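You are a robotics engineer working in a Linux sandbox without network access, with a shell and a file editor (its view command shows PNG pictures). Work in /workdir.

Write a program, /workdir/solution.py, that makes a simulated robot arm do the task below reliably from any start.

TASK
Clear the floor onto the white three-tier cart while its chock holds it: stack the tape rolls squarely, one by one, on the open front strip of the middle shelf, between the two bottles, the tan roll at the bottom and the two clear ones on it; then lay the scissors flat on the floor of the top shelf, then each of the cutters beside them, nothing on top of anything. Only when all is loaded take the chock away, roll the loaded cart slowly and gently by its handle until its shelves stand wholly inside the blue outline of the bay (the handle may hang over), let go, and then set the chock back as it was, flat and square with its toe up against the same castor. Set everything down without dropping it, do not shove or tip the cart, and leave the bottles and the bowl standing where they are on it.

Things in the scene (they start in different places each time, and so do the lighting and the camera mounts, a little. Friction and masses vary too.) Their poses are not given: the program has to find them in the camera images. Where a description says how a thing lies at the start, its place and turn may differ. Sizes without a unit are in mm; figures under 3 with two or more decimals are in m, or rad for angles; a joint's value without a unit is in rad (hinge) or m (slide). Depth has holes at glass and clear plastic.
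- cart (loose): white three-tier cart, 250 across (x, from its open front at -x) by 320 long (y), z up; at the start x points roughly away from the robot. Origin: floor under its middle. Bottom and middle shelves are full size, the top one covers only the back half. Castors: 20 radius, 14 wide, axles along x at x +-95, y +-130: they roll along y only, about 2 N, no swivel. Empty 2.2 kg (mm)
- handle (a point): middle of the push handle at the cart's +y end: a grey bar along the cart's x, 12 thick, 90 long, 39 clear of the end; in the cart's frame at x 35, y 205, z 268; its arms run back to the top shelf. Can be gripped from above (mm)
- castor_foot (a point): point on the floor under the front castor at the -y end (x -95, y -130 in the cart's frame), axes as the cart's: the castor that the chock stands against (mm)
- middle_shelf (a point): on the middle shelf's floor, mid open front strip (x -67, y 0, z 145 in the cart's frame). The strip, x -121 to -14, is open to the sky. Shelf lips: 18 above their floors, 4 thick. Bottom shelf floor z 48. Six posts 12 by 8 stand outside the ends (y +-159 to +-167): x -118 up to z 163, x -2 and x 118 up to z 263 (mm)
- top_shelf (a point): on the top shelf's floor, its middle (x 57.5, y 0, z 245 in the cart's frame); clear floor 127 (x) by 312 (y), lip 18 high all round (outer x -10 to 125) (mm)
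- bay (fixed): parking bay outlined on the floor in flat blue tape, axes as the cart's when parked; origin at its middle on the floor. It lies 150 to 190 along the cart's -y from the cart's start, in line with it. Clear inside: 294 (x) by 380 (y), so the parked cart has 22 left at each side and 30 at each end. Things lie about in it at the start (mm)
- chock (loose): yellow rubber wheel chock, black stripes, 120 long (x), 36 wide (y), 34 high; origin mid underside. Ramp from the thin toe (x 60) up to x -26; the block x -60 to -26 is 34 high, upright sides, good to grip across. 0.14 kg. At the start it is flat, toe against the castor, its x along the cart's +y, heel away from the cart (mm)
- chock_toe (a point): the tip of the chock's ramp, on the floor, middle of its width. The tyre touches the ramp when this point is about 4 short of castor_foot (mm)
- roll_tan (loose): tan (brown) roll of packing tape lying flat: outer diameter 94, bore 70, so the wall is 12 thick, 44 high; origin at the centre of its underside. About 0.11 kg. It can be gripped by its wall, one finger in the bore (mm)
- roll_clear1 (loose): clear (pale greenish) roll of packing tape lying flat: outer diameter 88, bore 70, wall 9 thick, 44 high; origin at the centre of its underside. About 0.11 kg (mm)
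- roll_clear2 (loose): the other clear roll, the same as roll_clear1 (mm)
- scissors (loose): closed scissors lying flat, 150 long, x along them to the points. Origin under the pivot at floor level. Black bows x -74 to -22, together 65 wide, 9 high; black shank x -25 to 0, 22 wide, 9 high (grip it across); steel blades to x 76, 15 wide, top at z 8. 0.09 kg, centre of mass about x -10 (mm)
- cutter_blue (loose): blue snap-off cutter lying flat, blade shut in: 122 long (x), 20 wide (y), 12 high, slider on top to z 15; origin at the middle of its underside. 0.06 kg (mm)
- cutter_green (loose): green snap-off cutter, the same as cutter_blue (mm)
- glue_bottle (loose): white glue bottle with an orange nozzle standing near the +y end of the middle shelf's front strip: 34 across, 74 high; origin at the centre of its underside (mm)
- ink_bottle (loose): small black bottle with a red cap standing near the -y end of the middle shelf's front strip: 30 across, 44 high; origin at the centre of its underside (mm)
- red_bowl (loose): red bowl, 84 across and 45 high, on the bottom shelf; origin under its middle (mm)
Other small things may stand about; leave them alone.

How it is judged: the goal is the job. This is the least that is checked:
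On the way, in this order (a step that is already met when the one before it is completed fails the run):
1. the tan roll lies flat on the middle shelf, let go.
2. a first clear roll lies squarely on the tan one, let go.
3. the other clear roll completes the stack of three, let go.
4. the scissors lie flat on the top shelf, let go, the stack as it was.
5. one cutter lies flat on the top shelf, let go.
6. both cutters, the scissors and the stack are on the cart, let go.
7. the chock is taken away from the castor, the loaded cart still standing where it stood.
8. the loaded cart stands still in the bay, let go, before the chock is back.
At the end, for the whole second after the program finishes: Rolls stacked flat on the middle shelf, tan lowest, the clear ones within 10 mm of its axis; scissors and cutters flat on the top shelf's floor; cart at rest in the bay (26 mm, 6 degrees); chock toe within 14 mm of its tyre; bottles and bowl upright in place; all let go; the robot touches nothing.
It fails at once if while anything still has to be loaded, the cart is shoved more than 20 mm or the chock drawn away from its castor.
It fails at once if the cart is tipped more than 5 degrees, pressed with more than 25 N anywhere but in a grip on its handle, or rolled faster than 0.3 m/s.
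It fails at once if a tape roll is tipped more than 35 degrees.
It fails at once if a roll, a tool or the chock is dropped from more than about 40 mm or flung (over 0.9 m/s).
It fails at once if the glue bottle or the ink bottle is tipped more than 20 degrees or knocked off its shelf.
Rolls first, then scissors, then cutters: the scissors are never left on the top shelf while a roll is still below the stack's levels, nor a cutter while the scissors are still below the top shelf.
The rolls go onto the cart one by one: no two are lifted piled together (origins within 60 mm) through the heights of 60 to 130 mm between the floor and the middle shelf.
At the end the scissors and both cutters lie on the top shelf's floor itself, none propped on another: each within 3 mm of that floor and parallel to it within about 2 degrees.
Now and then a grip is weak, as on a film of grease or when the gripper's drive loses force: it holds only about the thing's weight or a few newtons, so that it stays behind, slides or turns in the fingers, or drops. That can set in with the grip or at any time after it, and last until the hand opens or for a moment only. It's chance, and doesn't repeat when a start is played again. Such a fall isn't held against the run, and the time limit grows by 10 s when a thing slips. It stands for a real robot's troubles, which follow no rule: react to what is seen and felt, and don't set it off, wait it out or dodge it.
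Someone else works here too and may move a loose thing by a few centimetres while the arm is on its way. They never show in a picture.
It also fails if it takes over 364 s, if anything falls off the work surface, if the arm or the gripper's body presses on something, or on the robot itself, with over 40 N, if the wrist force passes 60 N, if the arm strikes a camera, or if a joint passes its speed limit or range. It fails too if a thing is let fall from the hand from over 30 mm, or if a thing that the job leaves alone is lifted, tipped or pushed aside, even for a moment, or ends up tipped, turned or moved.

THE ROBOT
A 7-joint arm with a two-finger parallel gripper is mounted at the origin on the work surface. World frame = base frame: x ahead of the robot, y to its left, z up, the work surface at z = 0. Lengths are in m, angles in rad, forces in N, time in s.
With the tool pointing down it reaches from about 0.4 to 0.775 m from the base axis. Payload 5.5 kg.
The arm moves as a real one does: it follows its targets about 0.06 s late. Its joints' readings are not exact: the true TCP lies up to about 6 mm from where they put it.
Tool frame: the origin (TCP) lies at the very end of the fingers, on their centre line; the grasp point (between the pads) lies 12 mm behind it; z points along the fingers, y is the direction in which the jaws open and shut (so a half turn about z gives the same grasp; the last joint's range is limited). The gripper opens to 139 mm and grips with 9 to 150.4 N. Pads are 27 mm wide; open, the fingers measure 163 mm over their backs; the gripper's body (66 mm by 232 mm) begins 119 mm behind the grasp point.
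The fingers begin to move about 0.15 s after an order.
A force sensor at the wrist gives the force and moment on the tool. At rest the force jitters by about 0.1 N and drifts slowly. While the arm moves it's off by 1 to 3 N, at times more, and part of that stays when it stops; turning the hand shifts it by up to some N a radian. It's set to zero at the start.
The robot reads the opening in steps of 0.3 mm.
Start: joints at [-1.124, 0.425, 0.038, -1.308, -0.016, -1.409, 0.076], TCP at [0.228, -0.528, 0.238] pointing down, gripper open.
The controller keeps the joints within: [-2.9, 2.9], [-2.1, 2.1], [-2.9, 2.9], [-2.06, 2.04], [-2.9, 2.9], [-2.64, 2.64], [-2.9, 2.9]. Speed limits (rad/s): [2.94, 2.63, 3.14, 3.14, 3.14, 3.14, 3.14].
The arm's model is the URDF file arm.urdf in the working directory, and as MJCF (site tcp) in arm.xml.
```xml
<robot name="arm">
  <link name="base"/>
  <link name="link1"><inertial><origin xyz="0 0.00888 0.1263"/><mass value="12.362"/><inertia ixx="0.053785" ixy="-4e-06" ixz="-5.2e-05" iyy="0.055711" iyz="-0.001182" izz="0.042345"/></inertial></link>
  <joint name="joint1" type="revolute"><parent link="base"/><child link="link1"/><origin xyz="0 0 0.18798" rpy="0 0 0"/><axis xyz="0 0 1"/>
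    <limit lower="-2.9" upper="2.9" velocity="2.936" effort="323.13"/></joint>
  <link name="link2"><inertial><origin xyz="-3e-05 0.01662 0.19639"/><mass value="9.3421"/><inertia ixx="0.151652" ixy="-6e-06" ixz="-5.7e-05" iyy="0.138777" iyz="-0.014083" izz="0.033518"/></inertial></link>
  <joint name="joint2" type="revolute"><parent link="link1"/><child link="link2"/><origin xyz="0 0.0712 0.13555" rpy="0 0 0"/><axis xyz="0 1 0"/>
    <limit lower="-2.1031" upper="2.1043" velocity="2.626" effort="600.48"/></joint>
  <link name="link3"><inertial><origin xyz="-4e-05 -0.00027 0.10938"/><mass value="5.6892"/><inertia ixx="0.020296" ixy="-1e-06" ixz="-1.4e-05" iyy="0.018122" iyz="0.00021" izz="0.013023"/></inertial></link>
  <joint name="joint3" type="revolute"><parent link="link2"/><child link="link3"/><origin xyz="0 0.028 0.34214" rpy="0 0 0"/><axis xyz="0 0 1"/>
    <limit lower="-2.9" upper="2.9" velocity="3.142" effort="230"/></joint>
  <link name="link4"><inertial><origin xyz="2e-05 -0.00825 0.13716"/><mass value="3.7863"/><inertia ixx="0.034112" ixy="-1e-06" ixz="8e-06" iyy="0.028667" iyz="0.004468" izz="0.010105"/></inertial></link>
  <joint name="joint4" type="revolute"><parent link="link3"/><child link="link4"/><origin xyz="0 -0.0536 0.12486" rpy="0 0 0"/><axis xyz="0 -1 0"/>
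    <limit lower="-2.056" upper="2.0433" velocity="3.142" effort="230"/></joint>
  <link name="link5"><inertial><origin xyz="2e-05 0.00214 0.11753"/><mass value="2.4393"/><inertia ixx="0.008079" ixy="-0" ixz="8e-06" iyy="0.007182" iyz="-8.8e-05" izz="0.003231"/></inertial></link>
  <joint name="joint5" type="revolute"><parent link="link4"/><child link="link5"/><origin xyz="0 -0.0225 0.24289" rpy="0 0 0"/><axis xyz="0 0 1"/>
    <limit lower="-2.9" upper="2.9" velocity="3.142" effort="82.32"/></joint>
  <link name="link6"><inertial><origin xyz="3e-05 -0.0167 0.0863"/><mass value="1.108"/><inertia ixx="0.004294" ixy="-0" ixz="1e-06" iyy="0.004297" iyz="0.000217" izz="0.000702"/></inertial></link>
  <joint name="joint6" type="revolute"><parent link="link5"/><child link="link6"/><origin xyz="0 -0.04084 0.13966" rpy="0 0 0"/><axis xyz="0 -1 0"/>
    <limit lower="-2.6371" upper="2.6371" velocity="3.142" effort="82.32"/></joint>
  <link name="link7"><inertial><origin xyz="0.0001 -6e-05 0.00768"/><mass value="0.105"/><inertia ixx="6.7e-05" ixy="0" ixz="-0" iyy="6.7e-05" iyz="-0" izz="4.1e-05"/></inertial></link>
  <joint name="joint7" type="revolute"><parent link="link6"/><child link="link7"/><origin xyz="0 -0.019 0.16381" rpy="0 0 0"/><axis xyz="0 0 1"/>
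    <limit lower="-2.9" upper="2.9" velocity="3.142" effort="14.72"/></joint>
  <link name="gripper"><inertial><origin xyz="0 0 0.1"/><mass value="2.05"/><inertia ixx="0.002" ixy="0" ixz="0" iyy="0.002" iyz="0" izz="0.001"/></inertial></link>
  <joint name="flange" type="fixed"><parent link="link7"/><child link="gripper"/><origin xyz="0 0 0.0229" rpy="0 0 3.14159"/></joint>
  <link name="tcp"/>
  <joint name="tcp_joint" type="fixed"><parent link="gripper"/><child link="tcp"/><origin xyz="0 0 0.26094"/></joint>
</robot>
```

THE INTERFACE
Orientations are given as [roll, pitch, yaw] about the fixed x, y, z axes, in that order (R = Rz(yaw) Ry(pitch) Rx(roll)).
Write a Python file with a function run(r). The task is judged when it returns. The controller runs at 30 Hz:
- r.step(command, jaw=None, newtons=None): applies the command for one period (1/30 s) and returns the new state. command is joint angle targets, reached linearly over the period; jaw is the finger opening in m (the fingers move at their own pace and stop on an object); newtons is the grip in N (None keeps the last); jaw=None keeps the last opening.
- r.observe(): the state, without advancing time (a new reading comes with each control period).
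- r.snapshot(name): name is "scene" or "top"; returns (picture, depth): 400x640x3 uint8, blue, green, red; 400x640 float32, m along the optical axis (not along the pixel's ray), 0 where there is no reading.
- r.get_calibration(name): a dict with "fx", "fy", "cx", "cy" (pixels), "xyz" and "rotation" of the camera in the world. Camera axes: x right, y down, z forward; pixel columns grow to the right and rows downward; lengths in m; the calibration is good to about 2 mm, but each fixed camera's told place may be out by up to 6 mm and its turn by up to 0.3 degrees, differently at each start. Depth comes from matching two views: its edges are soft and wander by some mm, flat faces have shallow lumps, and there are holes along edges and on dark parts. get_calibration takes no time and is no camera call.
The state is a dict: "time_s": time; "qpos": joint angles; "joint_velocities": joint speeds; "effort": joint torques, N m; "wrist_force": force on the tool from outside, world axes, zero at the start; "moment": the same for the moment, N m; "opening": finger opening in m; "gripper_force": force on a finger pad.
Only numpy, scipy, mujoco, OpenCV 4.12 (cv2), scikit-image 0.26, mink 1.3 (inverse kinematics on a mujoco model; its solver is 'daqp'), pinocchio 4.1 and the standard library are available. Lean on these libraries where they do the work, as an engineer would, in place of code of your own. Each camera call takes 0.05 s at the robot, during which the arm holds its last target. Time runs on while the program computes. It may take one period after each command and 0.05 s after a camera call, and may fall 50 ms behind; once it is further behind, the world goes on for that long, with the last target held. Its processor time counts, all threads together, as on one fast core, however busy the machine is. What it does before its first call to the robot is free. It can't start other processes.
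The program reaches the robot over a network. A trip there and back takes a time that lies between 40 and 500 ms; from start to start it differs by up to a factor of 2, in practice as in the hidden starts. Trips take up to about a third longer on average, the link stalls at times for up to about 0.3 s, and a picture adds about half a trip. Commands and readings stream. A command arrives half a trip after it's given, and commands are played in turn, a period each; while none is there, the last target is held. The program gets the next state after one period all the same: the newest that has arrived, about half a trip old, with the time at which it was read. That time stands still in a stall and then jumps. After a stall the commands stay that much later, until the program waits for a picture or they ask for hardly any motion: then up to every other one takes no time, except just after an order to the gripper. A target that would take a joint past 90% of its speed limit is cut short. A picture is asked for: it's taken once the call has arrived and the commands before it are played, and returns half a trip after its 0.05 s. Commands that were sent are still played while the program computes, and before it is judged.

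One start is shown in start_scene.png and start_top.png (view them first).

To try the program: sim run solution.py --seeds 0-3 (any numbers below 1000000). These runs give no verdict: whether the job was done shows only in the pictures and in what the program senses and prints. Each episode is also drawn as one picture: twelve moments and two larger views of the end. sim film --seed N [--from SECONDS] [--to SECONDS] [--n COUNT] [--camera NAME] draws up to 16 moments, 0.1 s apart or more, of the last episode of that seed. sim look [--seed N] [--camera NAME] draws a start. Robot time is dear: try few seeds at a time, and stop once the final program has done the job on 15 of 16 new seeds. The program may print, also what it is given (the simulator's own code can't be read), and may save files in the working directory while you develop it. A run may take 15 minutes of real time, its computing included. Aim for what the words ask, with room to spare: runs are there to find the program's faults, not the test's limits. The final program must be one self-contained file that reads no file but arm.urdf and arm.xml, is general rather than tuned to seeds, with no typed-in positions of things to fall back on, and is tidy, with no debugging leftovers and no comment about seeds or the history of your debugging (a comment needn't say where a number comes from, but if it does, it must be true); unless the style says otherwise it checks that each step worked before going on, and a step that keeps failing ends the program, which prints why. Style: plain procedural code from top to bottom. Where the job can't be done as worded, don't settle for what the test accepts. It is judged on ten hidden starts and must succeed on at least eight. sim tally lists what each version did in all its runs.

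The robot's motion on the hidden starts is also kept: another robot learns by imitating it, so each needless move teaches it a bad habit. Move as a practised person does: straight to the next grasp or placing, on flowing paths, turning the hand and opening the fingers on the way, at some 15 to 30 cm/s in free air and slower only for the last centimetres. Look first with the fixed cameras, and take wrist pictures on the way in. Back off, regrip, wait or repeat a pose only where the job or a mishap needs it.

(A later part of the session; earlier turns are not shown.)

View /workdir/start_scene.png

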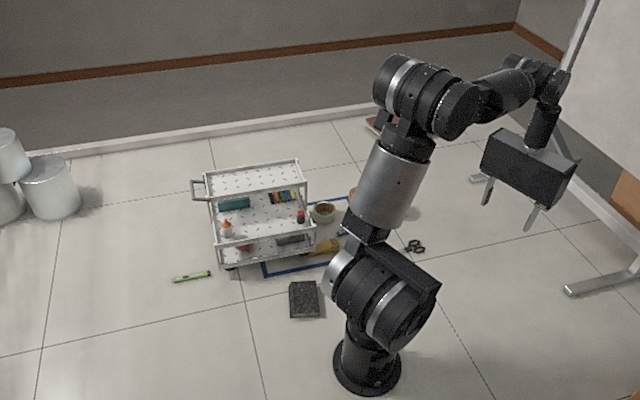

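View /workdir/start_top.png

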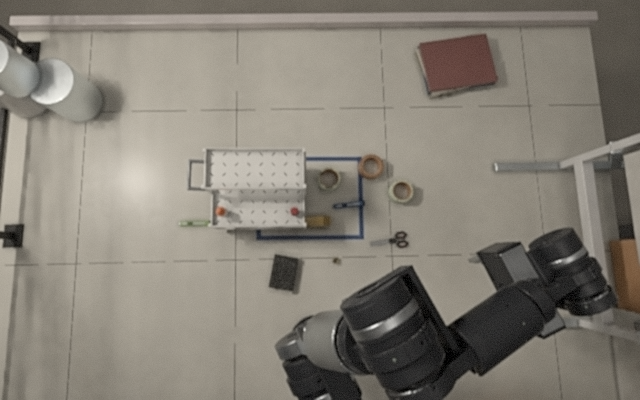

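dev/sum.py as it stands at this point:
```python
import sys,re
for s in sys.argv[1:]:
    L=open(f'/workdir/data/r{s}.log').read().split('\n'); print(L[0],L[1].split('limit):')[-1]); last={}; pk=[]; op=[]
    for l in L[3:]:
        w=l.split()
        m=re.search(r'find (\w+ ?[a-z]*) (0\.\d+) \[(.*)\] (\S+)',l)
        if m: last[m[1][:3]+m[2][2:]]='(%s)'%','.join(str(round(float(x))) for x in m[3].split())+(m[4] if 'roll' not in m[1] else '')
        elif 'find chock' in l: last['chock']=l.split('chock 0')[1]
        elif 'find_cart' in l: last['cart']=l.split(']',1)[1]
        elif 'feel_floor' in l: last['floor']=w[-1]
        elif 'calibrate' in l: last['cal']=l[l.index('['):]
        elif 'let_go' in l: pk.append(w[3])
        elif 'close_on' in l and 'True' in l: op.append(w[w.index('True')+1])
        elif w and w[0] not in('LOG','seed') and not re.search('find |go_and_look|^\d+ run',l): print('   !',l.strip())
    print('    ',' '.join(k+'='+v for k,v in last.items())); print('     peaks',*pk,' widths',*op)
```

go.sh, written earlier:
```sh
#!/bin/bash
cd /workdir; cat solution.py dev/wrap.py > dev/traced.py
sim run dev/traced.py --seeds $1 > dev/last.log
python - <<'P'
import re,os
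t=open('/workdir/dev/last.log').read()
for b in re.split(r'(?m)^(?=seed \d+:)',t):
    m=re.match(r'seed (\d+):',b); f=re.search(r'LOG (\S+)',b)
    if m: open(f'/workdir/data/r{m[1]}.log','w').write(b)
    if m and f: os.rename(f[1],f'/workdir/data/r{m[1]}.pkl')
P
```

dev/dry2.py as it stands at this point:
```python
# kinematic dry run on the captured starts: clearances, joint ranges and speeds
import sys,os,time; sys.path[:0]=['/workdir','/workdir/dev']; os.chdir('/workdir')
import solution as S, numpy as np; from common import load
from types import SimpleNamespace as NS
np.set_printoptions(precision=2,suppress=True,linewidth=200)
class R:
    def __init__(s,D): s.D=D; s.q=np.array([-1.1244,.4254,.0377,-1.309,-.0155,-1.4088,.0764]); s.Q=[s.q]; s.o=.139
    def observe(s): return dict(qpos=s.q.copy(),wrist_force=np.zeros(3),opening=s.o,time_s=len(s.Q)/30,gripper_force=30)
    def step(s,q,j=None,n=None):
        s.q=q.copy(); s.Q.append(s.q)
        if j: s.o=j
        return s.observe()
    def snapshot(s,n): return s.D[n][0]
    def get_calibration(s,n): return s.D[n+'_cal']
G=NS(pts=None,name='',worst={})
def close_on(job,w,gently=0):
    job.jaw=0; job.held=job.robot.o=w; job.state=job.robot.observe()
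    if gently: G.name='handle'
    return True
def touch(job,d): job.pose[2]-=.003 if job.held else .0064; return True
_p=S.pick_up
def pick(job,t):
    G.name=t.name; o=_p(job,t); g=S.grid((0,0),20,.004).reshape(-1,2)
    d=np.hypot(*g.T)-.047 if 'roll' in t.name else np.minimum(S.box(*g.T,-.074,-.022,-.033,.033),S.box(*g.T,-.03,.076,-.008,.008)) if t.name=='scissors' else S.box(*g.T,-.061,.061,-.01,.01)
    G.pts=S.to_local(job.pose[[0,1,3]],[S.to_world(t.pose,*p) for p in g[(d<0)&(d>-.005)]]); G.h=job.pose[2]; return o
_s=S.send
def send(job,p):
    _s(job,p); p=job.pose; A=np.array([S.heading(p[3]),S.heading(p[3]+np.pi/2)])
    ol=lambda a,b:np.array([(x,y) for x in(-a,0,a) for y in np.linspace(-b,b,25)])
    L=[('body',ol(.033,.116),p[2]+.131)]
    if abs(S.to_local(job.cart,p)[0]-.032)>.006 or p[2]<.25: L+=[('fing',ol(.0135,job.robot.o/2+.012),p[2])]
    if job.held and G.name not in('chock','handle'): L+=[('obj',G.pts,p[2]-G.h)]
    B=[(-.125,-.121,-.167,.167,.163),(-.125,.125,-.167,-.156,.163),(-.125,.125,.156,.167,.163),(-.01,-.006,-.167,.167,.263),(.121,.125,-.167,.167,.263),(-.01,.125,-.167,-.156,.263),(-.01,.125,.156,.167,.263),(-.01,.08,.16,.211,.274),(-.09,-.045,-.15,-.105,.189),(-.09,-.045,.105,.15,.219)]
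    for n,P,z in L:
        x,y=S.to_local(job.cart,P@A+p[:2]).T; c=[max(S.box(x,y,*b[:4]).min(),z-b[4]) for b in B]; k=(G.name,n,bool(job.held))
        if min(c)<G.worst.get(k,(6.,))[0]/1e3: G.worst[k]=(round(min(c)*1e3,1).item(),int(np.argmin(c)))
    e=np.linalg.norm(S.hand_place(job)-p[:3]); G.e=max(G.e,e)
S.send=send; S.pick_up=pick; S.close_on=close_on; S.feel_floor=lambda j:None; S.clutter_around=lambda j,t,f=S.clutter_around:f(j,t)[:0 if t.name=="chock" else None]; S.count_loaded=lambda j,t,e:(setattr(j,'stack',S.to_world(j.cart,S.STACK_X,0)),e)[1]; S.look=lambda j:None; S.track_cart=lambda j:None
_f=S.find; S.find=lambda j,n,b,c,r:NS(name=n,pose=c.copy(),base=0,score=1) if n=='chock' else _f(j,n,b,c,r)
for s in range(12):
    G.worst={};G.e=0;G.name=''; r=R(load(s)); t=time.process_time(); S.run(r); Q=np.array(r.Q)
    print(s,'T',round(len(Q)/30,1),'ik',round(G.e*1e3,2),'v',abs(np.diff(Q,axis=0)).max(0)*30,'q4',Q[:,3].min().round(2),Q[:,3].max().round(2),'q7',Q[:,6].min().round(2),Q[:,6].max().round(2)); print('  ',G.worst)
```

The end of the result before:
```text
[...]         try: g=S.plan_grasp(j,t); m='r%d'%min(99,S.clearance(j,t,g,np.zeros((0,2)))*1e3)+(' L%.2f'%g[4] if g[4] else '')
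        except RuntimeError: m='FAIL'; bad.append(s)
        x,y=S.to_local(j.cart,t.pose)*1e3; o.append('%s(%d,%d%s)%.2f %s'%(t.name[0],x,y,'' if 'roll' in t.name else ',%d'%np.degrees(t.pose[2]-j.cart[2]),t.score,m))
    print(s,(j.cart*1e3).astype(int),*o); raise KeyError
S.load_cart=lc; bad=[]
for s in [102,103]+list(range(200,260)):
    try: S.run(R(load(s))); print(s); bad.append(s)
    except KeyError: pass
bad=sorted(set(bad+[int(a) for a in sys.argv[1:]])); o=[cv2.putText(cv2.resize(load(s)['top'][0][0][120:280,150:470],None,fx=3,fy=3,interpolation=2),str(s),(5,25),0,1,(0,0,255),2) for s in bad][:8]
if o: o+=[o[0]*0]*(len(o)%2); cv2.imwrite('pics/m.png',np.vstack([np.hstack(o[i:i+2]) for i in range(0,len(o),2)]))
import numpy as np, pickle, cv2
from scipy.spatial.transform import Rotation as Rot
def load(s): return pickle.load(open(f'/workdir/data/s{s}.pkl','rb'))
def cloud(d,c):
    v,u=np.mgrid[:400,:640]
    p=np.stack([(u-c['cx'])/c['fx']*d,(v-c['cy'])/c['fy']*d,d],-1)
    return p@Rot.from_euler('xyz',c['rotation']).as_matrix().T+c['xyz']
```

```bash
cd /workdir/dev && python - <<'E'
s=open('dry2.py').read()
a=s.index("    _s(job,p); p=job.pose;"); b=s.index("    e=np.linalg.norm")
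s=s[:a]+'''    _s(job,p); p=job.pose; A=np.array([S.heading(p[3]),S.heading(p[3]+np.pi/2)])
    T=S.Rotation.from_euler("yz",(-p[4],p[3])).as_matrix()
    pr=lambda a,b,h:np.stack(np.meshgrid((-a,0,a),np.linspace(-b,b,25),h),-1).reshape(-1,3)@T.T+p[:3]
    L=[('body',pr(.033,.116,np.arange(.131,.26,.01)))]
    if abs(S.to_local(job.cart,p)[0]-.032)>.006 or p[2]<.25: L+=[('fing',pr(.0135,job.robot.o/2+.012,np.arange(0,.131,.01)))]
    if job.held and G.name not in('chock','handle') and job.held<.05: P=G.pts@A+p[:2]; L+=[('obj',np.vstack([np.c_[P,np.full(len(P),p[2]-G.h+h)] for h in (0,.044 if 'roll' in G.name else .015)]))]
    B=np.array([(-.125,-.121,-.167,.167,.044,.163),(-.125,.125,-.167,-.156,.044,.163),(-.125,.125,.156,.167,.044,.163),(-.01,-.006,-.167,.167,.24,.263),(.121,.125,-.167,.167,.044,.263),(-.01,.125,-.167,-.156,.044,.263),(-.01,.125,.156,.167,.044,.263),(-.01,.08,.199,.211,.258,.274),(-.09,-.045,-.15,-.105,.1,.189),(-.09,-.045,.105,.15,.1,.219)]).reshape(-1,3,2)
    for n,P in L:
        P[:,:2]=S.to_local(job.cart,P); c=[np.maximum(b[:,0]-P,P-b[:,1]).max(1).min() for b in B]; k=(G.name,n,bool(job.held))
        if min(c)<G.worst.get(k,(6.,))[0]/1e3: G.worst[k]=(round(min(c)*1e3,1).item(),int(np.argmin(c)))
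'''+s[b:]
s=s.replace("for s in range(12):","S.find_again=lambda j,t:t\nfor s in map(int,sys.argv[1:]):")
open('dry2.py','w').write(s)
E
nproc; (echo 102 103; seq 200 259) | tr ' ' '\n' | xargs -n8 -P8 python dry2.py 2>&1 | grep -v "^The cart is loaded" | cut -c1-260
```

```text
4
254 T 67.6 ik 0.02 v [0.92 0.58 0.95 0.94 0.35 0.72 1.13] q4 -2.01 -0.66 q7 -2.38 1.26
   {}
255 T 67.8 ik 0.0 v [0.93 0.61 0.81 0.9  0.34 0.74 1.1 ] q4 -2.0 -0.69 q7 -2.03 1.13
   {}
256 T 66.6 ik 0.01 v [1.04 0.58 1.11 0.71 0.37 0.73 1.16] q4 -2.0 -0.88 q7 -2.55 1.09
   {}
257 T 66.5 ik 0.01 v [1.08 0.59 1.18 0.64 0.48 0.73 1.18] q4 -2.0 -0.98 q7 -2.08 0.91
   {}
258 T 66.4 ik 0.01 v [1.18 0.59 1.17 0.85 0.56 0.73 1.17] q4 -2.01 -0.79 q7 -2.0 1.02
   {}
259 T 66.3 ik 0.01 v [0.93 0.65 0.98 0.91 0.37 0.72 1.14] q4 -2.02 -0.64 q7 -2.15 1.14
   {}
102 T 70.3 ik 0.02 v [0.83 0.55 1.18 0.78 0.68 0.7  1.27] q4 -2.02 -0.7 q7 -2.02 1.73
   {}
103 T 65.9 ik 0.01 v [1.08 0.6  1.18 0.6  0.44 0.72 1.19] q4 -2.01 -1.04 q7 -2.29 0.93
   {}
200 T 66.2 ik 0.01 v [0.92 0.6  0.97 0.9  0.31 0.72 1.13] q4 -2.01 -0.68 q7 -2.25 0.98
   {}
201 T 64.5 ik 0.0 v [0.9  0.55 0.98 0.7  0.33 0.71 1.17] q4 -2.01 -0.93 q7 -2.11 0.92
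   {}
202 T 64.6 ik 0.01 v [1.09 0.62 1.15 0.59 0.42 0.73 1.14] q4 -2.0 -1.08 q7 -2.06 0.73
   {}
203 T 64.1 ik 0.01 v [1.17 0.61 1.15 0.72 0.33 0.72 1.17] q4 -2.0 -0.85 q7 -2.41 0.77
   {}
204 T 65.3 ik 0.01 v [1.07 0.61 1.16 0.76 0.4  0.73 1.22] q4 -2.01 -0.85 q7 -2.0 0.81
   {}
205 T 68.1 ik 0.0 v [1.14 0.59 1.16 0.89 0.51 0.72 1.16] q4 -2.01 -0.74 q7 -2.72 1.18
   {}
206 T 66.6 ik 0.01 v [1.07 0.57 1.16 0.73 0.4  0.73 1.17] q4 -2.01 -0.87 q7 -1.98 1.22
   {}
207 T 66.0 ik 0.01 v [1.02 0.55 0.9  0.89 0.34 0.72 1.14] q4 -2.0 -0.64 q7 -2.29 1.01
   {}
208 T 65.9 ik 0.0 v [1.05 0.57 1.06 0.78 0.37 0.72 1.13] q4 -1.99 -0.88 q7 -1.97 1.18
   {}
209 T 65.9 ik 0.0 v [1.06 0.6  1.14 0.89 0.4  0.73 1.14] q4 -2.01 -0.72 q7 -2.02 1.01
   {}
210 T 64.5 ik 0.01 v [0.62 0.58 0.46 0.85 0.35 0.7  1.17] q4 -2.01 -0.66 q7 -2.51 0.72
   {}
211 T 66.6 ik 0.0 v [1.19 0.58 1.17 0.75 0.52 0.73 1.17] q4 -2.0 -0.87 q7 -2.02 1.11
   {}
212 T 65.9 ik 0.01 v [1.06 0.57 1.13 0.61 0.39 0.73 1.15] q4 -2.0 -0.99 q7 -2.03 0.91
   {}
213 T 67.8 ik 0.01 v [1.24 0.57 1.19 0.93 0.48 0.73 1.14] q4 -2.01 -0.69 q7 -1.97 1.23
   {}
246 T 65.9 ik 0.01 v [0.72 0.56 0.7  0.61 0.3  0.71 1.13] q4 -2.01 -0.95 q7 -2.11 1.07
   {}
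247 T 65.7 ik 0.01 v [1.07 0.54 0.91 0.8  0.31 0.73 1.15] q4 -2.0 -0.69 q7 -2.04 1.09
   {}
248 T 67.3 ik 0.01 v [1.03 0.54 1.12 0.79 0.37 0.71 1.13] q4 -2.01 -0.8 q7 -2.13 1.01
   {}
249 T 64.3 ik 0.0 v [1.16 0.59 1.12 0.8  0.35 0.72 1.22] q4 -2.0 -0.77 q7 -2.5 0.79
   {}
250 T 65.7 ik 0.0 v [1.01 0.56 0.97 0.91 0.35 0.72 1.12] q4 -2.0 -0.67 q7 -2.35 1.05
   {}
251 T 69.8 ik 0.01 v [0.83 0.54 1.18 0.81 0.39 0.71 1.41] q4 -2.0 -0.7 q7 -2.1 1.79
   {}
252 T 68.4 ik 0.0 v [0.61 0.54 0.25 0.82 0.31 0.7  1.11] q4 -1.98 -0.67 q7 -2.05 1.04
   {}
253 T 66.2 ik 0.01 v [0.75 0.57 0.7  0.74 0.34 0.71 1.13] q4 -2.01 -0.8 q7 -2.08 1.19
   {}
238 T 64.6 ik 0.01 v [1.03 0.59 1.05 0.69 0.36 0.72 1.18] q4 -2.0 -0.89 q7 -1.99 0.77
   {}
239 T 64.3 ik 0.01 v [0.82 0.6  0.72 0.64 0.3  0.71 1.15] q4 -2.01 -0.98 q7 -2.05 0.7
   {}
240 T 67.4 ik 0.01 v [1.19 0.58 1.19 0.93 0.35 0.72 1.13] q4 -2.0 -0.65 q7 -2.28 1.19
   {}
241 T 67.5 ik 0.02 v [1.15 0.6  1.17 0.81 0.51 0.72 1.16] q4 -2.02 -0.83 q7 -2.1 1.01
   {}
242 T 68.0 ik 0.01 v [1.1  0.58 1.05 0.95 0.32 0.73 1.13] q4 -2.0 -0.66 q7 -1.99 1.25
   {}
243 T 65.0 ik 0.01 v [1.   0.59 1.09 0.64 0.37 0.71 1.21] q4 -2.0 -0.94 q7 -2.03 0.76
   {}
244 T 66.4 ik 0.01 v [0.84 0.57 0.89 0.75 0.34 0.72 1.19] q4 -2.01 -0.81 q7 -2.0 1.16
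   {}
245 T 65.8 ik 0.02 v [1.11 0.62 1.17 0.74 0.48 0.73 1.16] q4 -2.01 -0.88 q7 -2.35 0.83
   {}
214 T 65.0 ik 0.0 v [0.75 0.59 0.64 0.87 0.35 0.71 1.14] q4 -2.0 -0.67 q7 -1.95 0.76
   {}
215 T 64.5 ik 0.01 v [0.66 0.56 0.55 0.74 0.32 0.7  1.2 ] q4 -2.01 -0.74 q7 -2.1 0.69
   {}
216 T 64.4 ik 0.0 v [0.73 0.56 0.56 0.77 0.33 0.7  1.18] q4 -2.0 -0.75 q7 -1.93 0.72
   {}
217 T 66.6 ik 0.01 v [1.2  0.59 1.18 0.68 0.5  0.73 1.15] q4 -2.01 -0.94 q7 -2.57 0.94
   {}
218 T 65.3 ik 0.01 v [0.99 0.6  0.89 0.78 0.32 0.72 1.15] q4 -2.01 -0.78 q7 -1.98 0.77
   {}
219 T 67.2 ik 0.02 v [1.06 0.61 0.99 0.61 0.34 0.72 1.16] q4 -2.01 -1.04 q7 -2.19 0.71
   {}
220 T 65.3 ik 0.02 v [0.81 0.59 0.86 0.58 0.31 0.71 1.17] q4 -2.01 -1.01 q7 -2.12 0.85
   {}
221 T 65.4 ik 0.01 v [0.86 0.58 0.84 0.91 0.33 0.71 1.15] q4 -2.0 -0.66 q7 -1.96 0.78
   {}
230 T 64.4 ik 0.01 v [0.8  0.54 0.69 0.74 0.34 0.7  1.22] q4 -2.01 -0.79 q7 -2.51 0.72
   {}
231 T 68.4 ik 0.01 v [0.92 0.61 0.98 0.63 0.33 0.72 1.15] q4 -2.02 -0.95 q7 -2.38 0.75
   {}
232 T 66.4 ik 0.02 v [1.05 0.59 1.15 0.95 0.39 0.76 1.13] q4 -1.99 -0.65 q7 -1.97 0.88
   {}
233 T 66.7 ik 0.01 v [1.04 0.57 1.13 0.85 0.4  0.73 1.14] q4 -2.02 -0.75 q7 -2.15 1.2
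   {}
234 T 65.8 ik 0.01 v [1.11 0.53 0.98 0.9  0.32 0.73 1.12] q4 -2.01 -0.67 q7 -2.0 1.1
   {}
235 T 67.2 ik 0.01 v [1.1  0.57 1.17 0.91 0.44 0.73 1.15] q4 -2.0 -0.72 q7 -2.14 1.28
   {}
236 T 65.9 ik 0.01 v [1.23 0.57 1.22 0.69 0.48 0.71 1.14] q4 -1.99 -0.85 q7 -2.23 1.08
   {}
237 T 64.9 ik 0.01 v [0.99 0.6  1.09 0.59 0.38 0.72 1.17] q4 -2.0 -1.02 q7 -2.1 0.73
   {}
222 T 65.3 ik 0.01 v [0.64 0.55 0.31 0.72 0.35 0.7  1.15] q4 -2.01 -0.79 q7 -2.11 0.91
   {}
223 T 65.9 ik 0.01 v [1.15 0.58 1.12 0.91 0.36 0.71 1.13] q4 -1.99 -0.66 q7 -2.04 0.82
   {}
224 T 65.2 ik 0.01 v [1.04 0.6  1.06 0.91 0.34 0.72 1.18] q4 -2.0 -0.68 q7 -2.49 0.82
   {}
225 T 64.0 ik 0.01 v [1.02 0.61 1.12 0.65 0.4  0.73 1.2 ] q4 -2.01 -0.96 q7 -2.22 0.77
   {}
226 T 67.4 ik 0.02 v [1.23 0.56 1.22 0.83 0.49 0.71 1.13] q4 -2.0 -0.76 q7 -2.02 0.96
   {}
227 T 67.0 ik 0.01 v [0.84 0.55 0.85 0.91 0.34 0.71 1.11] q4 -2.0 -0.66 q7 -2.48 1.11
   {}
228 T 65.2 ik 0.01 v [0.97 0.59 1.04 0.76 0.34 0.72 1.17] q4 -2.01 -0.81 q7 -2.39 0.79
   {}
229 T 66.8 ik 0.01 v [0.96 0.58 1.02 0.9  0.32 0.72 1.13] q4 -2.02 -0.7 q7 -1.94 1.23
   {}
```

```bash
cd /workdir/dev && ./go.sh 102-103; python sum.py 102 103 2>/dev/null; sed -n 1,45p ../data/r102.log
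```

```text
seed 102: ran (92.07 s, 1.46 s of it while the program computed)  {'wrist_N': 21.32, 'joint_speed': 0.41}; upsets: ['roll_tan was moved 26 mm at 3.0 s']
   ! 5.8 close_on 0.094 False 113.9 2 yaw -91 at [ -17.6 -175.5] err [ 0.1 -0.3  0.1]
   ! Not loaded: the tan roll.
   ! Looking again for the blue cutter.
   ! 88.3 move touched [ 490.6 -315.6   12.9 1544.8    0.   500. ]
   ! The cart is loaded, parked and chocked.
     cal=[5.4 0.4 1.5] cart= [5.3 4. ] chock= [ -91.9 -196.9] 90 tan145=(-64,1) cle189=(-64,1) cle233=(-62,3) floor=-1.5 sci245=(58,-56)91 blu245=(86,63)90 gre245=(32,63)91
     peaks 6.8 7.2 1.1 0.2 0.4 0.6 1.5 1.2 0.3 6.3 18.8  widths 91.9 12.3 9.9 9.9 21.6 19.9 19.9 38.4 11.7 36.0
seed 103: ran (85.6 s, 1.45 s of it while the program computed)  {'wrist_N': 21.55, 'joint_speed': 0.38}; upsets: ['roll_tan was moved 18 mm at 2.1 s']
   ! 15.4 move lost [ 429.5 -397.   113.8 1631.8    0.   500. ]
   ! Not loaded: the clear roll.
   ! 82.0 move touched [ 436.2 -277.5   12.3 1631.8    0.   500. ]
   ! The cart is loaded, parked and chocked.
     cal=[0.1 4.7 1.5] cart= [-0.3  1.1] chock= [ -93.1 -196.1] 90 tan145=(-64,2) cle189=(-64,3) cle233=(-63,4) floor=-1.5 sci245=(59,-56)90 gre245=(85,63)90 blu245=(31,58)92
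     peaks 0.9 -0.0 0.2 0.5 0.5 0.6 -0.2 13.9 17.6  widths 12.7 9.3 8.9 10.3 21.6 19.9 19.6 36.4 11.7 36.0
seed 102: ran (92.07 s, 1.46 s of it while the program computed)
  peaks (forces smoothed over 0.04 s; joint_speed as a share of its limit): {'wrist_N': 21.32, 'joint_speed': 0.41}; upsets: ['roll_tan was moved 26 mm at 3.0 s']
  printed:
    LOG /workdir/data/run_333609569.pkl
      0.0 calibrate_hand 37 [ 5.1 -1.  -0. ]
      0.0 find_cart [594. 101. -26.] 
      0.0 find chock 0 [ -97.8 -202.1] 90
      0.0 find clear roll 0 [ -84.9 -503.4] 1
      0.0 find clear roll 0 [  52.8 -377.8] 1
      0.0 find blue cutter 0 [ -39.9 -313.1] 76
      0.0 find green cutter 0 [-110.2  277.2] 90
      0.0 find tan roll 0 [   5.6 -177.9] 1
      0.0 find scissors 0 [-173.5 -368.6] 90
      3.7 calibrate_hand 86 [ 4.9  1.7 -0. ]
      3.7 go_and_look tan roll [ -0.8 -30. ]
      3.7 find tan roll 0 [ -17.6 -169.5] 1
      5.8 close_on 0.094 False 113.9 2 yaw -91 at [ -17.6 -175.5] err [ 0.1 -0.3  0.1]
      6.3 let_go peak 6.8 err [ 0.1  0.1 -0. ]
    Not loaded: the tan roll.
      7.1 calibrate_hand 98 [ 4.8  1.6 -0. ]
      7.1 go_and_look tan roll [ -1.1 -37.7]
      7.1 find tan roll 0 [ -14.6 -168.4] 1
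      9.4 close_on 0.094 True 91.9 30 yaw -91 at [ -14.6 -174.4] err [-0.2 -0.1 -0. ]
     11.1 let_go peak 7.2 err [ 0.4  1.  -0.4]
     12.4 calibrate_hand 98 [ 5.   1.7 -0. ]
     12.4 go_and_look tan roll [ 38.6 -91. ]
     12.4 find tan roll 0 [ -10.7 -228.9] 1
     14.9 close_on 0.012 True 12.3 32 yaw -91 at [  30.3 -228.9] err [ 0.1 -0.1  0.1]
     17.9 calibrate_hand 135 [ 4.1  0.6 -0. ]
     19.5 let_go peak 1.1 err [ 0. -0.  0.]
     22.8 calibrate_hand 139 [ 5.1  0.5 -0. ]
     22.8 go_and_look clear roll [-40.3 -29. ]
     22.8 find tan roll 0.145 [-64.    1.1] 1
     22.8 find clear roll 0 [ -84.9 -503.4] 1
     25.0 close_on 0.009 True 9.9 34 yaw 89 at [-124.4 -503.4] err [ 0.  -0.1  0.1]
     28.6 let_go peak 0.2 err [ 0.1 -0.3  0. ]
     31.3 calibrate_hand 141 [ 4.9  0.7 -0. ]
     31.3 go_and_look clear roll [-41. -59.]
     31.3 find clear roll 0.189 [-64.    1.1] 1
     31.3 find clear roll 0 [  52.8 -377.8] 1
     33.6 close_on 0.009 True 9.9 29 yaw 89 at [  13.3 -377.8] err [ 0.1 -0.   0.1]
     37.2 let_go peak 0.4 err [ 0.1 -0.4  0. ]
     39.7 calibrate_hand 142 [ 4.9  0.5 -0. ]
     39.7 go_and_look scissors [ -1.8 -68. ]
     39.7 find clear roll 0.233 [-62.1   3.1] 1
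```

```bash
cd /workdir/dev && cat rl.py | head -60; python rl.py log 102 4.5 11.2 4; echo; python rl.py log 102 86.5 90 2;  sed -n 46,200p ../data/r102.log
```

```bash
cd /workdir && sim film --seed 102 --from 3.5 --to 11 --n 8
```

```text
import sys,os,pickle; sys.path[:0]=['/workdir']
import numpy as np,cv2,mujoco,mink, solution as S
from types import SimpleNamespace as NS
np.set_printoptions(precision=1,suppress=True,linewidth=200)
cfg=mink.Configuration(mujoco.MjModel.from_xml_path('/workdir/arm.xml'))
def fk(q): cfg.update(q); return cfg.data.site('tcp').xpos.copy()
def read(s):
    f=open(f'/workdir/data/r{s}.pkl','rb'); L=[]
    try:
        while 1: L.append(pickle.load(f))
    except Exception: return L
def views(s):
    L=read(s); sn=[l for l in L if l[0]=='snap' and l[1]=='top']; cam=S.level_camera(L[0][1],sn[0][2][1])
    V=[S.make_view(cam,*l[2]) for l in sn]
    for v,l in zip(V,sn): v.pic=l[2][0]; v.state=l[3]
    return V
def job0(V):
    j=NS(view=V[0],bay=None); j.cart=S.find_cart(j,S.WORKSPACE[0],.4,np.linspace(-.4,.4,17)); j.bay=S.find_bay(j); return j
if __name__=='__main__':
    s=sys.argv[2]
    if sys.argv[1]=='pics':
        o=[]
        for v in views(s):
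            im=cv2.resize(v.pic[100:300,160:480],None,fx=1.5,fy=1.5,interpolation=cv2.INTER_CUBIC); cv2.putText(im,'%d %.1f'%(len(o),v.state['time_s']),(5,20),0,.6,(0,0,255),2); o.append(im)
        o+=[o[0]*0]*(-len(o)%4); cv2.imwrite('/workdir/pics/m.png',np.vstack([np.hstack(o[i:i+4]) for i in range(0,len(o),4)]))
    else:
        a,b=map(float,sys.argv[3:5]); k=int(sys.argv[5]) if len(sys.argv)>5 else 1
        for l in [l for l in read(s) if l[0]=='step' and a<=l[4]['time_s']<=b][::k]:
            st=l[4]; print('%.2f'%st['time_s'],fk(l[1])*1e3,fk(st['qpos'])*1e3,st['wrist_force'],l[2] and round(l[2]*1e3),l[3],'%.1f %.1f'%(st['opening']*1e3,st['gripper_force']))
4.51 [570.3 -91.8  73.5] [ 584.5 -106.9   76.4] [ 0.8 -1.5 -0.8] 114 30 113.9 0.0
4.64 [567.  -85.3  58.5] [ 577.8 -101.8   76.6] [ 0.3 -1.2 -0.5] 114 30 113.9 0.0
4.77 [566.8 -81.6  45.1] [571.4 -93.9  76.6] [-0.4  0.9  1.2] 114 30 113.9 0.0
4.91 [566.8 -79.3  36. ] [569.  -84.4  65.4] [0.2 2.1 1.1] 114 30 113.9 0.0
5.03 [566.9 -77.8  29.9] [567.8 -81.1  49.3] [-0.3  0.5 -0.1] 114 30 113.9 0.0
5.17 [566.9 -76.7  25.8] [566.1 -79.6  35.1] [ 0.   0.4 -0.8] 114 30 113.9 0.0
5.30 [566.9 -76.1  23.5] [566.3 -78.8  29.6] [ 0.1  0.4 -0.6] 114 30 113.9 0.0
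5.43 [566.9 -75.9  22.4] [567.  -77.8  26.4] [0.2 0.4 0.4] 114 30 113.9 0.0
5.58 [566.9 -75.8  22.3] [566.9 -76.6  23.7] [-0.   0.2  0.2] 0.0 30 113.9 0.0
5.71 [566.9 -75.8  22.3] [567.  -76.1  22.6] [ 0.1 -0.5  3.4] 0.0 30 113.9 1.3
5.83 [566.9 -75.8  22.3] [566.9 -76.1  22.5] [-1.6 -0.1  3.9] 134 30 112.8 1.6
5.97 [566.9 -75.8  22.3] [566.5 -75.9  22.3] [-1.2 -1.1  6.7] 134 30 93.0 30.7
6.10 [566.9 -75.8  22.3] [566.5 -75.9  22.3] [-1.5 -1.1  5.9] 134 30 93.0 30.6
6.23 [566.9 -75.8  22.3] [567.  -75.8  22.3] [1.8 0.1 5.6] 134 30 106.7 2.5
6.37 [566.9 -75.8  23.2] [567.  -75.7  22.3] [2.  0.2 7.3] 134 30 131.4 3.3
6.50 [566.9 -75.8  32.3] [567.  -75.7  22.3] [2.  0.2 7.4] 134 30 133.8 3.4
6.63 [566.9 -76.3  54. ] [567.  -75.7  22.6] [ 1.5 -0.3  0.7] 134 30 133.8 0.6
6.77 [566.7 -86.9  76.1] [564.9 -74.5  31.3] [-0.3  0.9 -1.5] 114 30 133.8 0.0
6.91 [ 566.3 -102.    85.8] [566.2 -75.6  57.6] [-0.9  1.9  0.9] 114 30 133.8 0.0
7.04 [ 566.1 -107.1   88.9] [568.7 -88.3  81.6] [0.2 1.1 1.5] 114 30 133.8 0.0
7.49 [ 566.2 -107.2   88.8] [ 566.  -107.    88.6] [0.4 0.3 0.2] 114 30 113.9 0.0
7.62 [ 566.7 -106.9   87.5] [ 565.9 -106.9   88.7] [ 0.2 -0.3  0.2] 114 30 113.9 0.0
7.75 [ 567.7 -106.1   85. ] [ 567.1 -104.9   89.9] [0.1 1.7 0.1] 114 30 113.9 0.0
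7.88 [ 568.9 -101.9   76.1] [ 568.3 -104.4   88.7] [0.4 1.4 0.3] 114 30 113.9 0.0
8.02 [569.5 -93.3  60. ] [ 569.8 -104.8   83.1] [ 0.6 -1.1  1.9] 114 30 113.9 0.0
8.15 [569.7 -86.3  47.2] [ 568.1 -100.1   65. ] [-0.7 -2.8 -0.3] 114 30 113.9 0.0
8.28 [569.8 -81.6  38.6] [568.  -90.2  49.8] [-0.1  0.7 -1.1] 114 30 113.9 0.0
8.43 [569.9 -78.5  32.8] [570.4 -82.5  43. ] [0.4 0.8 0.5] 114 30 113.9 0.0
8.55 [570.  -76.4  29. ] [570.8 -79.   36.7] [-0.1  0.2 -0.3] 114 30 113.9 0.0
8.68 [570.  -75.1  26.7] [570.1 -76.8  30.8] [-0.5  0.4 -0.2] 114 30 113.9 0.0
8.82 [570.  -74.5  25.6] [570.  -75.5  27.4] [ 0.2  0.3 -0.2] 114 30 113.9 0.0
8.95 [570.  -74.5  25.5] [570.  -74.9  26.1] [-0.2  0.1  0.7] 0.0 30 113.9 0.0
9.08 [570.  -74.5  25.5] [570.1 -74.5  25.6] [-0.1  0.2  0.3] 0.0 30 113.9 0.0
9.22 [570.  -74.5  25.5] [570.1 -74.5  25.6] [-0.1  0.2  0.2] 0.0 30 109.1 0.0
9.36 [570.  -74.5  25.5] [569.8 -74.6  25.5] [-0.4  0.4  3.1] 0.0 30 91.9 29.6
9.48 [570.  -74.5  25.5] [569.8 -74.6  25.5] [-0.7 -0.3  2.9] 0.0 9 91.9 29.6
9.62 [570.  -75.8  25.5] [569.8 -74.6  25.4] [-1.1 -0.3  2.1] 0.0 9 93.0 8.9
9.75 [569.9 -80.   25.5] [569.8 -74.6  25.3] [-2.3 -1.3  7.7] 0.0 9 93.0 8.9
9.88 [569.6 -88.   25.5] [569.8 -75.   25.5] [-0.4  7.3 -0.7] 0.0 9 93.0 8.7
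10.02 [569.3 -98.4  25.5] [569.9 -80.8  25.4] [-0.3  6.1  0.8] 0.0 9 93.0 8.7
10.16 [ 569.  -109.1   25.5] [569.8 -91.3  25.4] [0.2 5.9 1.4] 0.0 9 93.0 8.7
10.28 [ 568.8 -119.7   25.5] [ 569.5 -101.4   25.4] [-0.3  6.3  2.8] 0.0 9 93.0 8.7
10.43 [ 568.5 -128.6   25.5] [ 569.3 -112.8   25.4] [0.3 6.2 2.9] 0.0 9 93.0 8.7
10.56 [ 568.4 -133.9   25.5] [ 569.2 -123.2   25.4] [0.3 3.6 5.8] 0.0 9 93.0 8.8
10.69 [ 568.3 -135.8   25.5] [ 569.1 -130.7   25.3] [0.2 2.6 6.9] 0.0 9 93.0 8.8
10.81 [ 568.3 -136.    25.5] [ 569.  -133.4   25.3] [0.5 3.1 6.5] 111 9 93.0 8.8
10.94 [ 568.3 -136.    25.5] [ 569.  -134.3   25.4] [0.2 2.9 5.5] 111 9 93.0 8.8
11.08 [ 568.3 -136.    25.5] [ 568.8 -134.8   25.2] [-0.  -0.1  0.1] 111 9 97.8 0.0

86.52 [ 480.8 -412.4   10.6] [ 481.  -412.5   16. ] [ 0.5  0.2 -0.1] 80 9 79.9 0.0
86.58 [ 480.8 -412.4    9.7] [ 481.  -412.6   14.1] [ 0.3 -0.2  0.2] 80 9 79.9 0.0
86.65 [ 480.8 -412.4    9. ] [ 480.9 -412.6   11.9] [ 0.4 -0.2  0. ] 80 9 79.9 0.0
86.72 [ 480.8 -412.4    8.6] [ 480.8 -412.5   10.5] [0.2 0.2 0.1] 80 9 79.9 0.0
86.78 [ 480.8 -412.4    8.5] [ 480.8 -412.4    9.6] [ 0.2  0.3 -0.1] 0.0 30 79.9 0.0
86.84 [ 480.8 -412.4    8.5] [ 480.8 -412.5    9. ] [0.3 0.3 0.2] 0.0 30 79.9 0.0
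86.91 [ 480.8 -412.4    8.5] [ 480.8 -412.5    8.7] [0.3 0.1 0.1] 0.0 30 79.9 0.0
86.97 [ 480.8 -412.4    8.5] [ 480.8 -412.5    8.6] [0.3 0.1 0.2] 0.0 30 79.9 0.0
87.04 [ 480.8 -412.4    8.5] [ 480.8 -412.5    8.6] [0.4 0.1 0.1] 0.0 30 79.6 0.0
87.11 [ 480.8 -412.4    8.5] [ 480.8 -412.5    8.6] [0.4 0.  0.1] 0.0 30 68.3 0.0
87.18 [ 480.8 -412.4    8.5] [ 480.8 -412.5    8.6] [ 0.4 -0.   0.1] 0.0 30 48.4 0.0
87.24 [ 480.8 -412.4    8.5] [ 480.8 -412.5    8.6] [ 1.1 -0.8  0.5] 0.0 30 36.0 29.9
87.31 [ 480.8 -412.4    8.8] [ 480.8 -412.5    8.6] [0.6 0.3 1.7] 0.0 30 36.0 29.9
87.38 [ 480.8 -412.4   10.5] [ 480.8 -412.5    8.6] [0.6 0.4 1.7] 0.0 30 36.0 29.9
87.44 [ 480.9 -410.3   12.9] [ 480.8 -412.5    8.6] [0.6 0.4 1.7] 0.0 30 36.0 29.9
87.51 [ 481.2 -404.    13.8] [ 480.8 -412.5    8.6] [0.6 0.3 1.8] 0.0 30 36.0 29.9
87.58 [ 481.7 -394.8   14.3] [ 480.3 -412.     9. ] [-0.  -0.2 -1.7] 0.0 30 36.0 29.9
87.64 [ 482.4 -382.6   14.5] [ 479.8 -410.2   10.6] [ 1.7 -3.5 -1.1] 0.0 30 36.0 29.9
87.71 [ 483.1 -369.2   14.4] [ 479.3 -404.3   11.9] [ 0.1 -2.7 -1.2] 0.0 30 36.0 29.9
87.78 [ 483.7 -357.5   14.1] [ 479.8 -394.7   12.8] [ 0.4 -2.6 -0.7] 0.0 30 36.0 29.9
87.84 [ 484.1 -347.9   13.7] [ 480.6 -382.3   13.3] [ 0.7 -1.4 -1. ] 0.0 9 36.0 29.9
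87.91 [ 484.5 -340.    13. ] [ 481.6 -368.6   13.8] [ 0.5  1.  -1.8] 0.0 9 36.0 29.9
87.97 [ 484.7 -333.5   12. ] [ 482.7 -356.5   14.4] [ 0.9  1.4 -0.2] 0.0 9 36.0 9.0
88.04 [ 484.8 -328.1   11.2] [ 483.8 -346.9   14.4] [ 0.5  1.  -0.7] 0.0 9 36.0 9.0
88.11 [ 484.9 -323.8   10.6] [ 484.3 -339.2   13.8] [ 0.4  0.8 -1.8] 0.0 9 36.0 9.0
88.18 [ 485.  -320.2   10.2] [ 484.7 -333.3   12.7] [-0.3 -0.3 -0.8] 0.0 9 36.0 8.3
88.25 [ 485.1 -317.2    9.9] [ 484.7 -328.4   11.2] [0.2 0.6 7.9] 0.0 9 36.0 9.0
88.31 [ 485.1 -316.    11.4] [ 485.1 -325.1   10.8] [-0.5 -4.4 17.6] 0.0 9 36.0 9.0
88.38 [ 485.2 -315.8   11.3] [ 485.7 -321.9   10.8] [-0.2 -4.  16.4] 0.0 9 36.0 9.1
88.45 [ 485.2 -315.4   11.2] [ 485.9 -318.9   10.8] [ 0.2 -4.3 17.4] 0.0 9 36.0 9.1
88.51 [ 485.2 -314.6   11. ] [ 486.  -316.7   11. ] [ 0.2  1.4 -1.4] 0.0 9 36.0 9.0
88.58 [ 485.2 -313.3   10.7] [ 486.1 -316.    11.4] [ 0.3 -0.1 -1. ] 0.0 9 36.0 9.0
88.64 [ 485.3 -311.7   10.3] [ 485.7 -315.8   11.2] [ 0.1 -0.5 -1.5] 0.0 9 36.0 9.0
88.71 [ 485.3 -310.4    9.9] [ 485.2 -315.1   10.9] [ 0.8 -5.1  0.6] 0.0 9 36.0 9.0
88.78 [ 485.3 -309.6    9.7] [ 485.2 -314.6   10.8] [-0.1 -7.5 12.3] 0.0 9 36.0 9.0
88.84 [ 485.3 -309.1    9.6] [ 485.4 -313.8   10.8] [-0.8 -8.1 17.2] 0.0 9 36.0 9.1
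88.91 [ 485.3 -308.9    9.5] [ 485.6 -312.6   10.8] [-0.5 -7.  16.8] 0.0 9 36.0 9.1
88.97 [ 485.3 -308.9    9.5] [ 485.7 -311.6   10.7] [-0.8 -6.9 18.1] 50 9 36.0 9.1
89.04 [ 485.3 -308.9    9.5] [ 485.7 -311.1   10.6] [-1.1 -7.2 18.7] 50 9 36.0 9.1
89.12 [ 485.3 -308.9    9.5] [ 485.8 -310.8   10.5] [-0.7 -7.  17.2] 50 9 36.0 9.1
89.17 [ 485.3 -308.9    9.5] [ 485.8 -310.8   10.5] [-0.9 -7.2 18.2] 50 9 36.0 9.1
89.25 [ 485.3 -308.9    9.5] [ 485.8 -310.8   10.5] [-0.9 -7.2 18.2] 50 9 36.0 9.1
89.31 [ 485.3 -308.9    9.5] [ 485.1 -309.7   10. ] [-0.1  0.2 -0.1] 50 9 43.6 0.0
89.38 [ 485.3 -308.9   10.3] [ 484.7 -309.2    9.7] [-0.1 -0.1  0.2] 50 9 48.4 0.0
89.44 [ 485.3 -308.9   13.3] [ 484.8 -309.     9.7] [ 0.3 -0.4  0.3] 50 9 49.7 0.0
89.52 [ 485.4 -308.9   19.5] [ 485.  -308.9    9.7] [ 0.3 -0.5  0.4] 50 9 50.1 0.0
89.58 [ 485.4 -308.9   28.8] [ 485.  -308.5    9.7] [ 0.7 -0.4 -0.6] 50 9 50.1 0.0
89.64 [ 485.4 -308.9   41.3] [ 484.3 -307.7   11. ] [ 0.3 -0.2 -1.7] 50 9 50.1 0.0
89.71 [ 485.3 -311.    56.3] [ 483.7 -307.1   15.8] [ 0.2 -0.3 -2.1] 80 9 50.1 0.0
89.78 [ 485.2 -317.3   71.2] [ 483.9 -307.4   26.5] [ 0.4 -0.7 -1.7] 80 9 50.1 0.0
89.84 [ 484.9 -327.1   83.2] [ 484.3 -307.8   37.9] [-0.1 -0.7 -1. ] 80 9 50.1 0.0
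89.91 [ 484.7 -337.1   91.7] [ 485.1 -309.1   53.8] [-0.2  2.2 -1.2] 80 9 50.1 0.0
89.97 [ 484.5 -344.8   98.1] [ 486.4 -314.6   70.9] [1.5 2.5 0.9] 80 9 50.1 0.0
     39.7 find scissors 0 [-173.5 -368.6] 90
     43.3 feel_floor -1.5
     43.8 close_on 0.022 True 21.6 30 yaw 88 at [-173.5 -376.6] err [-0.4  0.4 -0.9]
     47.4 let_go peak 0.6 err [-0.   0.   0.1]
     49.6 calibrate_hand 142 [4.8 0.7 1.5]
     49.6 go_and_look blue cutter [ -1.9 -75. ]
     49.6 find clear roll 0.233 [-62.1   3.1] 1
     49.6 find scissors 0.245 [ 58.5 -57. ] 91
     49.6 find blue cutter 0 [ -39.  -348.1] 55
    Looking again for the blue cutter.
     50.7 calibrate_hand 143 [4.9 0.7 1.5]
     50.7 go_and_look blue cutter [ -2.3 -90. ]
     50.7 find blue cutter 0 [ -38.9 -351.1] 60
     53.0 close_on 0.02 True 19.9 30 yaw 58 at [ -38.9 -351.1] err [ 0.  -0.1  0.1]
     56.9 let_go peak 1.5 err [0.  0.  0.4]
     59.2 calibrate_hand 184 [3.2 1.2 1.5]
     59.2 go_and_look green cutter [ 0.3 30.7]
     59.2 find clear roll 0.233 [-63.1   3.1] 1
     59.2 find scissors 0.245 [ 58.5 -57. ] 91
     59.2 find blue cutter 0.245 [85.5 62. ] 90
     59.2 find green cutter 0 [-109.2  276.3] 88
     61.4 close_on 0.02 True 19.9 30 yaw 87 at [-109.2  276.3] err [0.1 0.1 0.1]
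     64.8 let_go peak 1.2 err [-0.  0.  0.]
     67.5 calibrate_hand 189 [4.7 0.9 1.5]
     67.5 go_and_look chock [ -1.1 -43. ]
     67.5 find clear roll 0.233 [-62.1   3.1] 1
     67.5 find scissors 0.245 [ 58.4 -56. ] 91
     67.5 find blue cutter 0.245 [85.5 63. ] 90
     67.5 find green cutter 0.245 [32.5 63.1] 91
     69.6 close_on 0.036 True 38.4 27 yaw 89 at [ -97.8 -245.1] err [ 0.1 -0.1  0.1]
     71.9 let_go peak 0.3 err [-0.  -0.1  0.1]
     75.7 calibrate_hand 228 [3.1 1.5 1.5]
     75.7 find_cart [595.  84. -11.] [  4.4 156.1]
     75.7 find chock 0 [-100.9 -454.2] 97
     78.2 close_on 0.012 True 11.7 9 yaw -1 at [ 32. 205.] err [ 0.   0.1 -0. ]
     81.4 let_go peak 6.3 err [-0.4 -0.3 -0.3]
     84.8 calibrate_hand 232 [5.5 0.3 1.5]
     84.8 go_and_look chock [  3.7 -57.8]
     84.8 find_cart [591.9 -73.1 -15. ] [ 5.4 -1. ]
     84.8 find chock 0 [-101.9 -299.1] 97
     87.3 close_on 0.036 True 36.0 30 yaw 95 at [ -96.7 -341.8] err [ 0.  -0.1  0.1]
     88.3 move touched [ 490.6 -315.6   12.9 1544.8    0.   500. ]
     89.3 let_go peak 18.8 err [-0.2 -0.8  0.5]
     90.2 calibrate_hand 234 [5.4 0.4 1.5]
     90.2 go_and_look chock [ -2.3 -88. ]
     90.2 find chock 0 [ -91.9 -196.9] 90
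     90.2 find_cart [591.9 -68.1 -11. ] [5.3 4. ]
    The cart is loaded, parked and chocked.
```

```text
picture: /workdir/pics/part_0_102.png
```

View /workdir/pics/part_0_102.png

```bash
cd /workdir/dev && python rl.py pics 102; cat > /tmp/c.py <<'E'
import sys; sys.path[:0]=['/workdir/dev']
from rl import *
V=views(sys.argv[1]); j=job0(V); c0=j.cart.copy()
for v in V:
    j.view=v
    try: c=S.match(j,'cart',0,c0,0.03,[j.bay[2]],0.001); print('%.1f'%v.state['time_s'],S.to_local(c0,c[0])*1e3,round(float(c[1]),2))
    except Exception as e: print(e)
E
python /tmp/c.py 102
```

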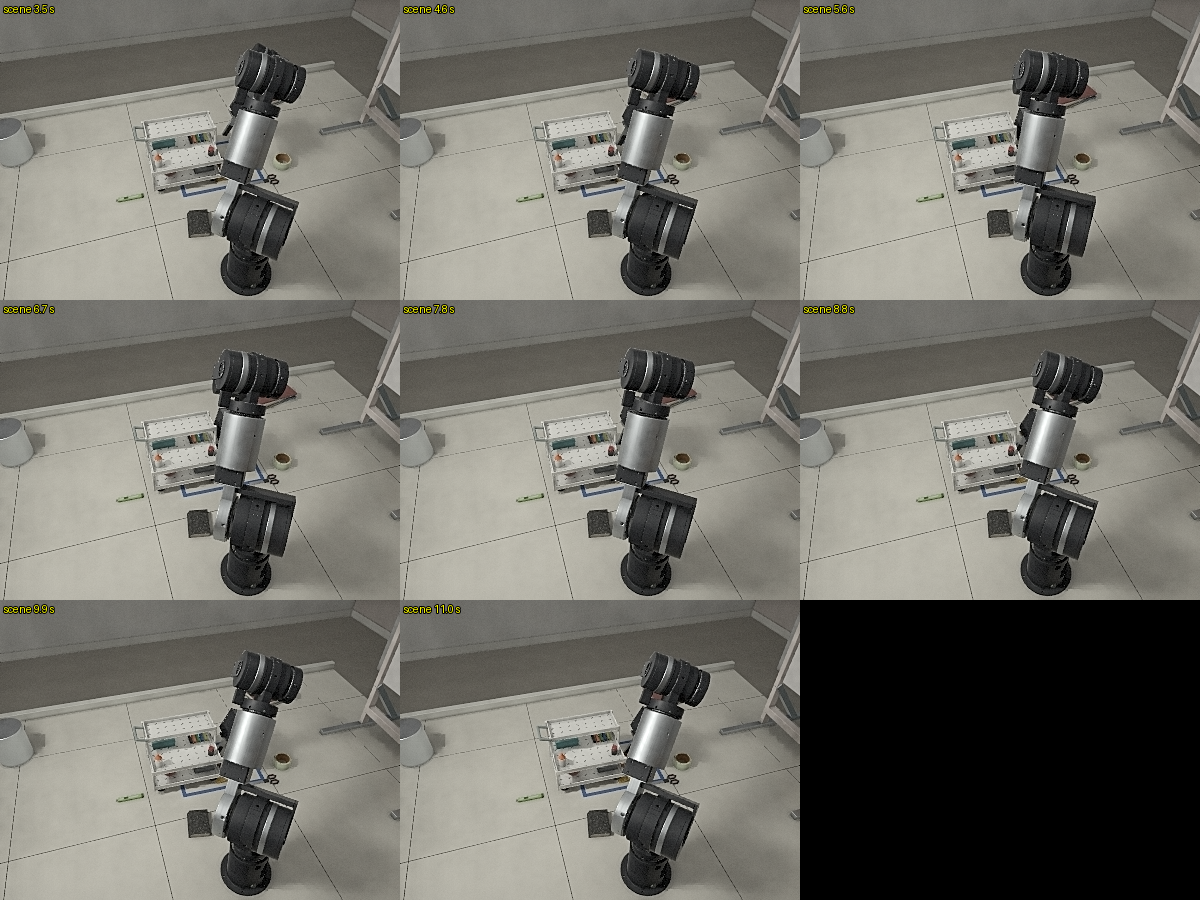

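```text
0.2 [0. 0.] 1.02
4.0 [0. 0.] 0.89
7.4 [1. 0.] 1.0
12.7 [  0.4 -17. ] 0.89
18.2 [  1.4 -17. ] 0.5
23.1 [  0.4 -17. ] 0.79
31.6 [  0.4 -17. ] 0.75
40.1 [  1.4 -17. ] 0.87
49.9 [  0.4 -17. ] 0.75
50.9 [  0.4 -17. ] 0.88
59.4 [  0.4 -17. ] 1.03
67.7 [  1.4 -17. ] 0.89
75.9 [  1.4 -17. ] 0.59
85.2 [ 1.1 -4. ] 0.2
90.5 [  1.5 -19. ] 0.19
```

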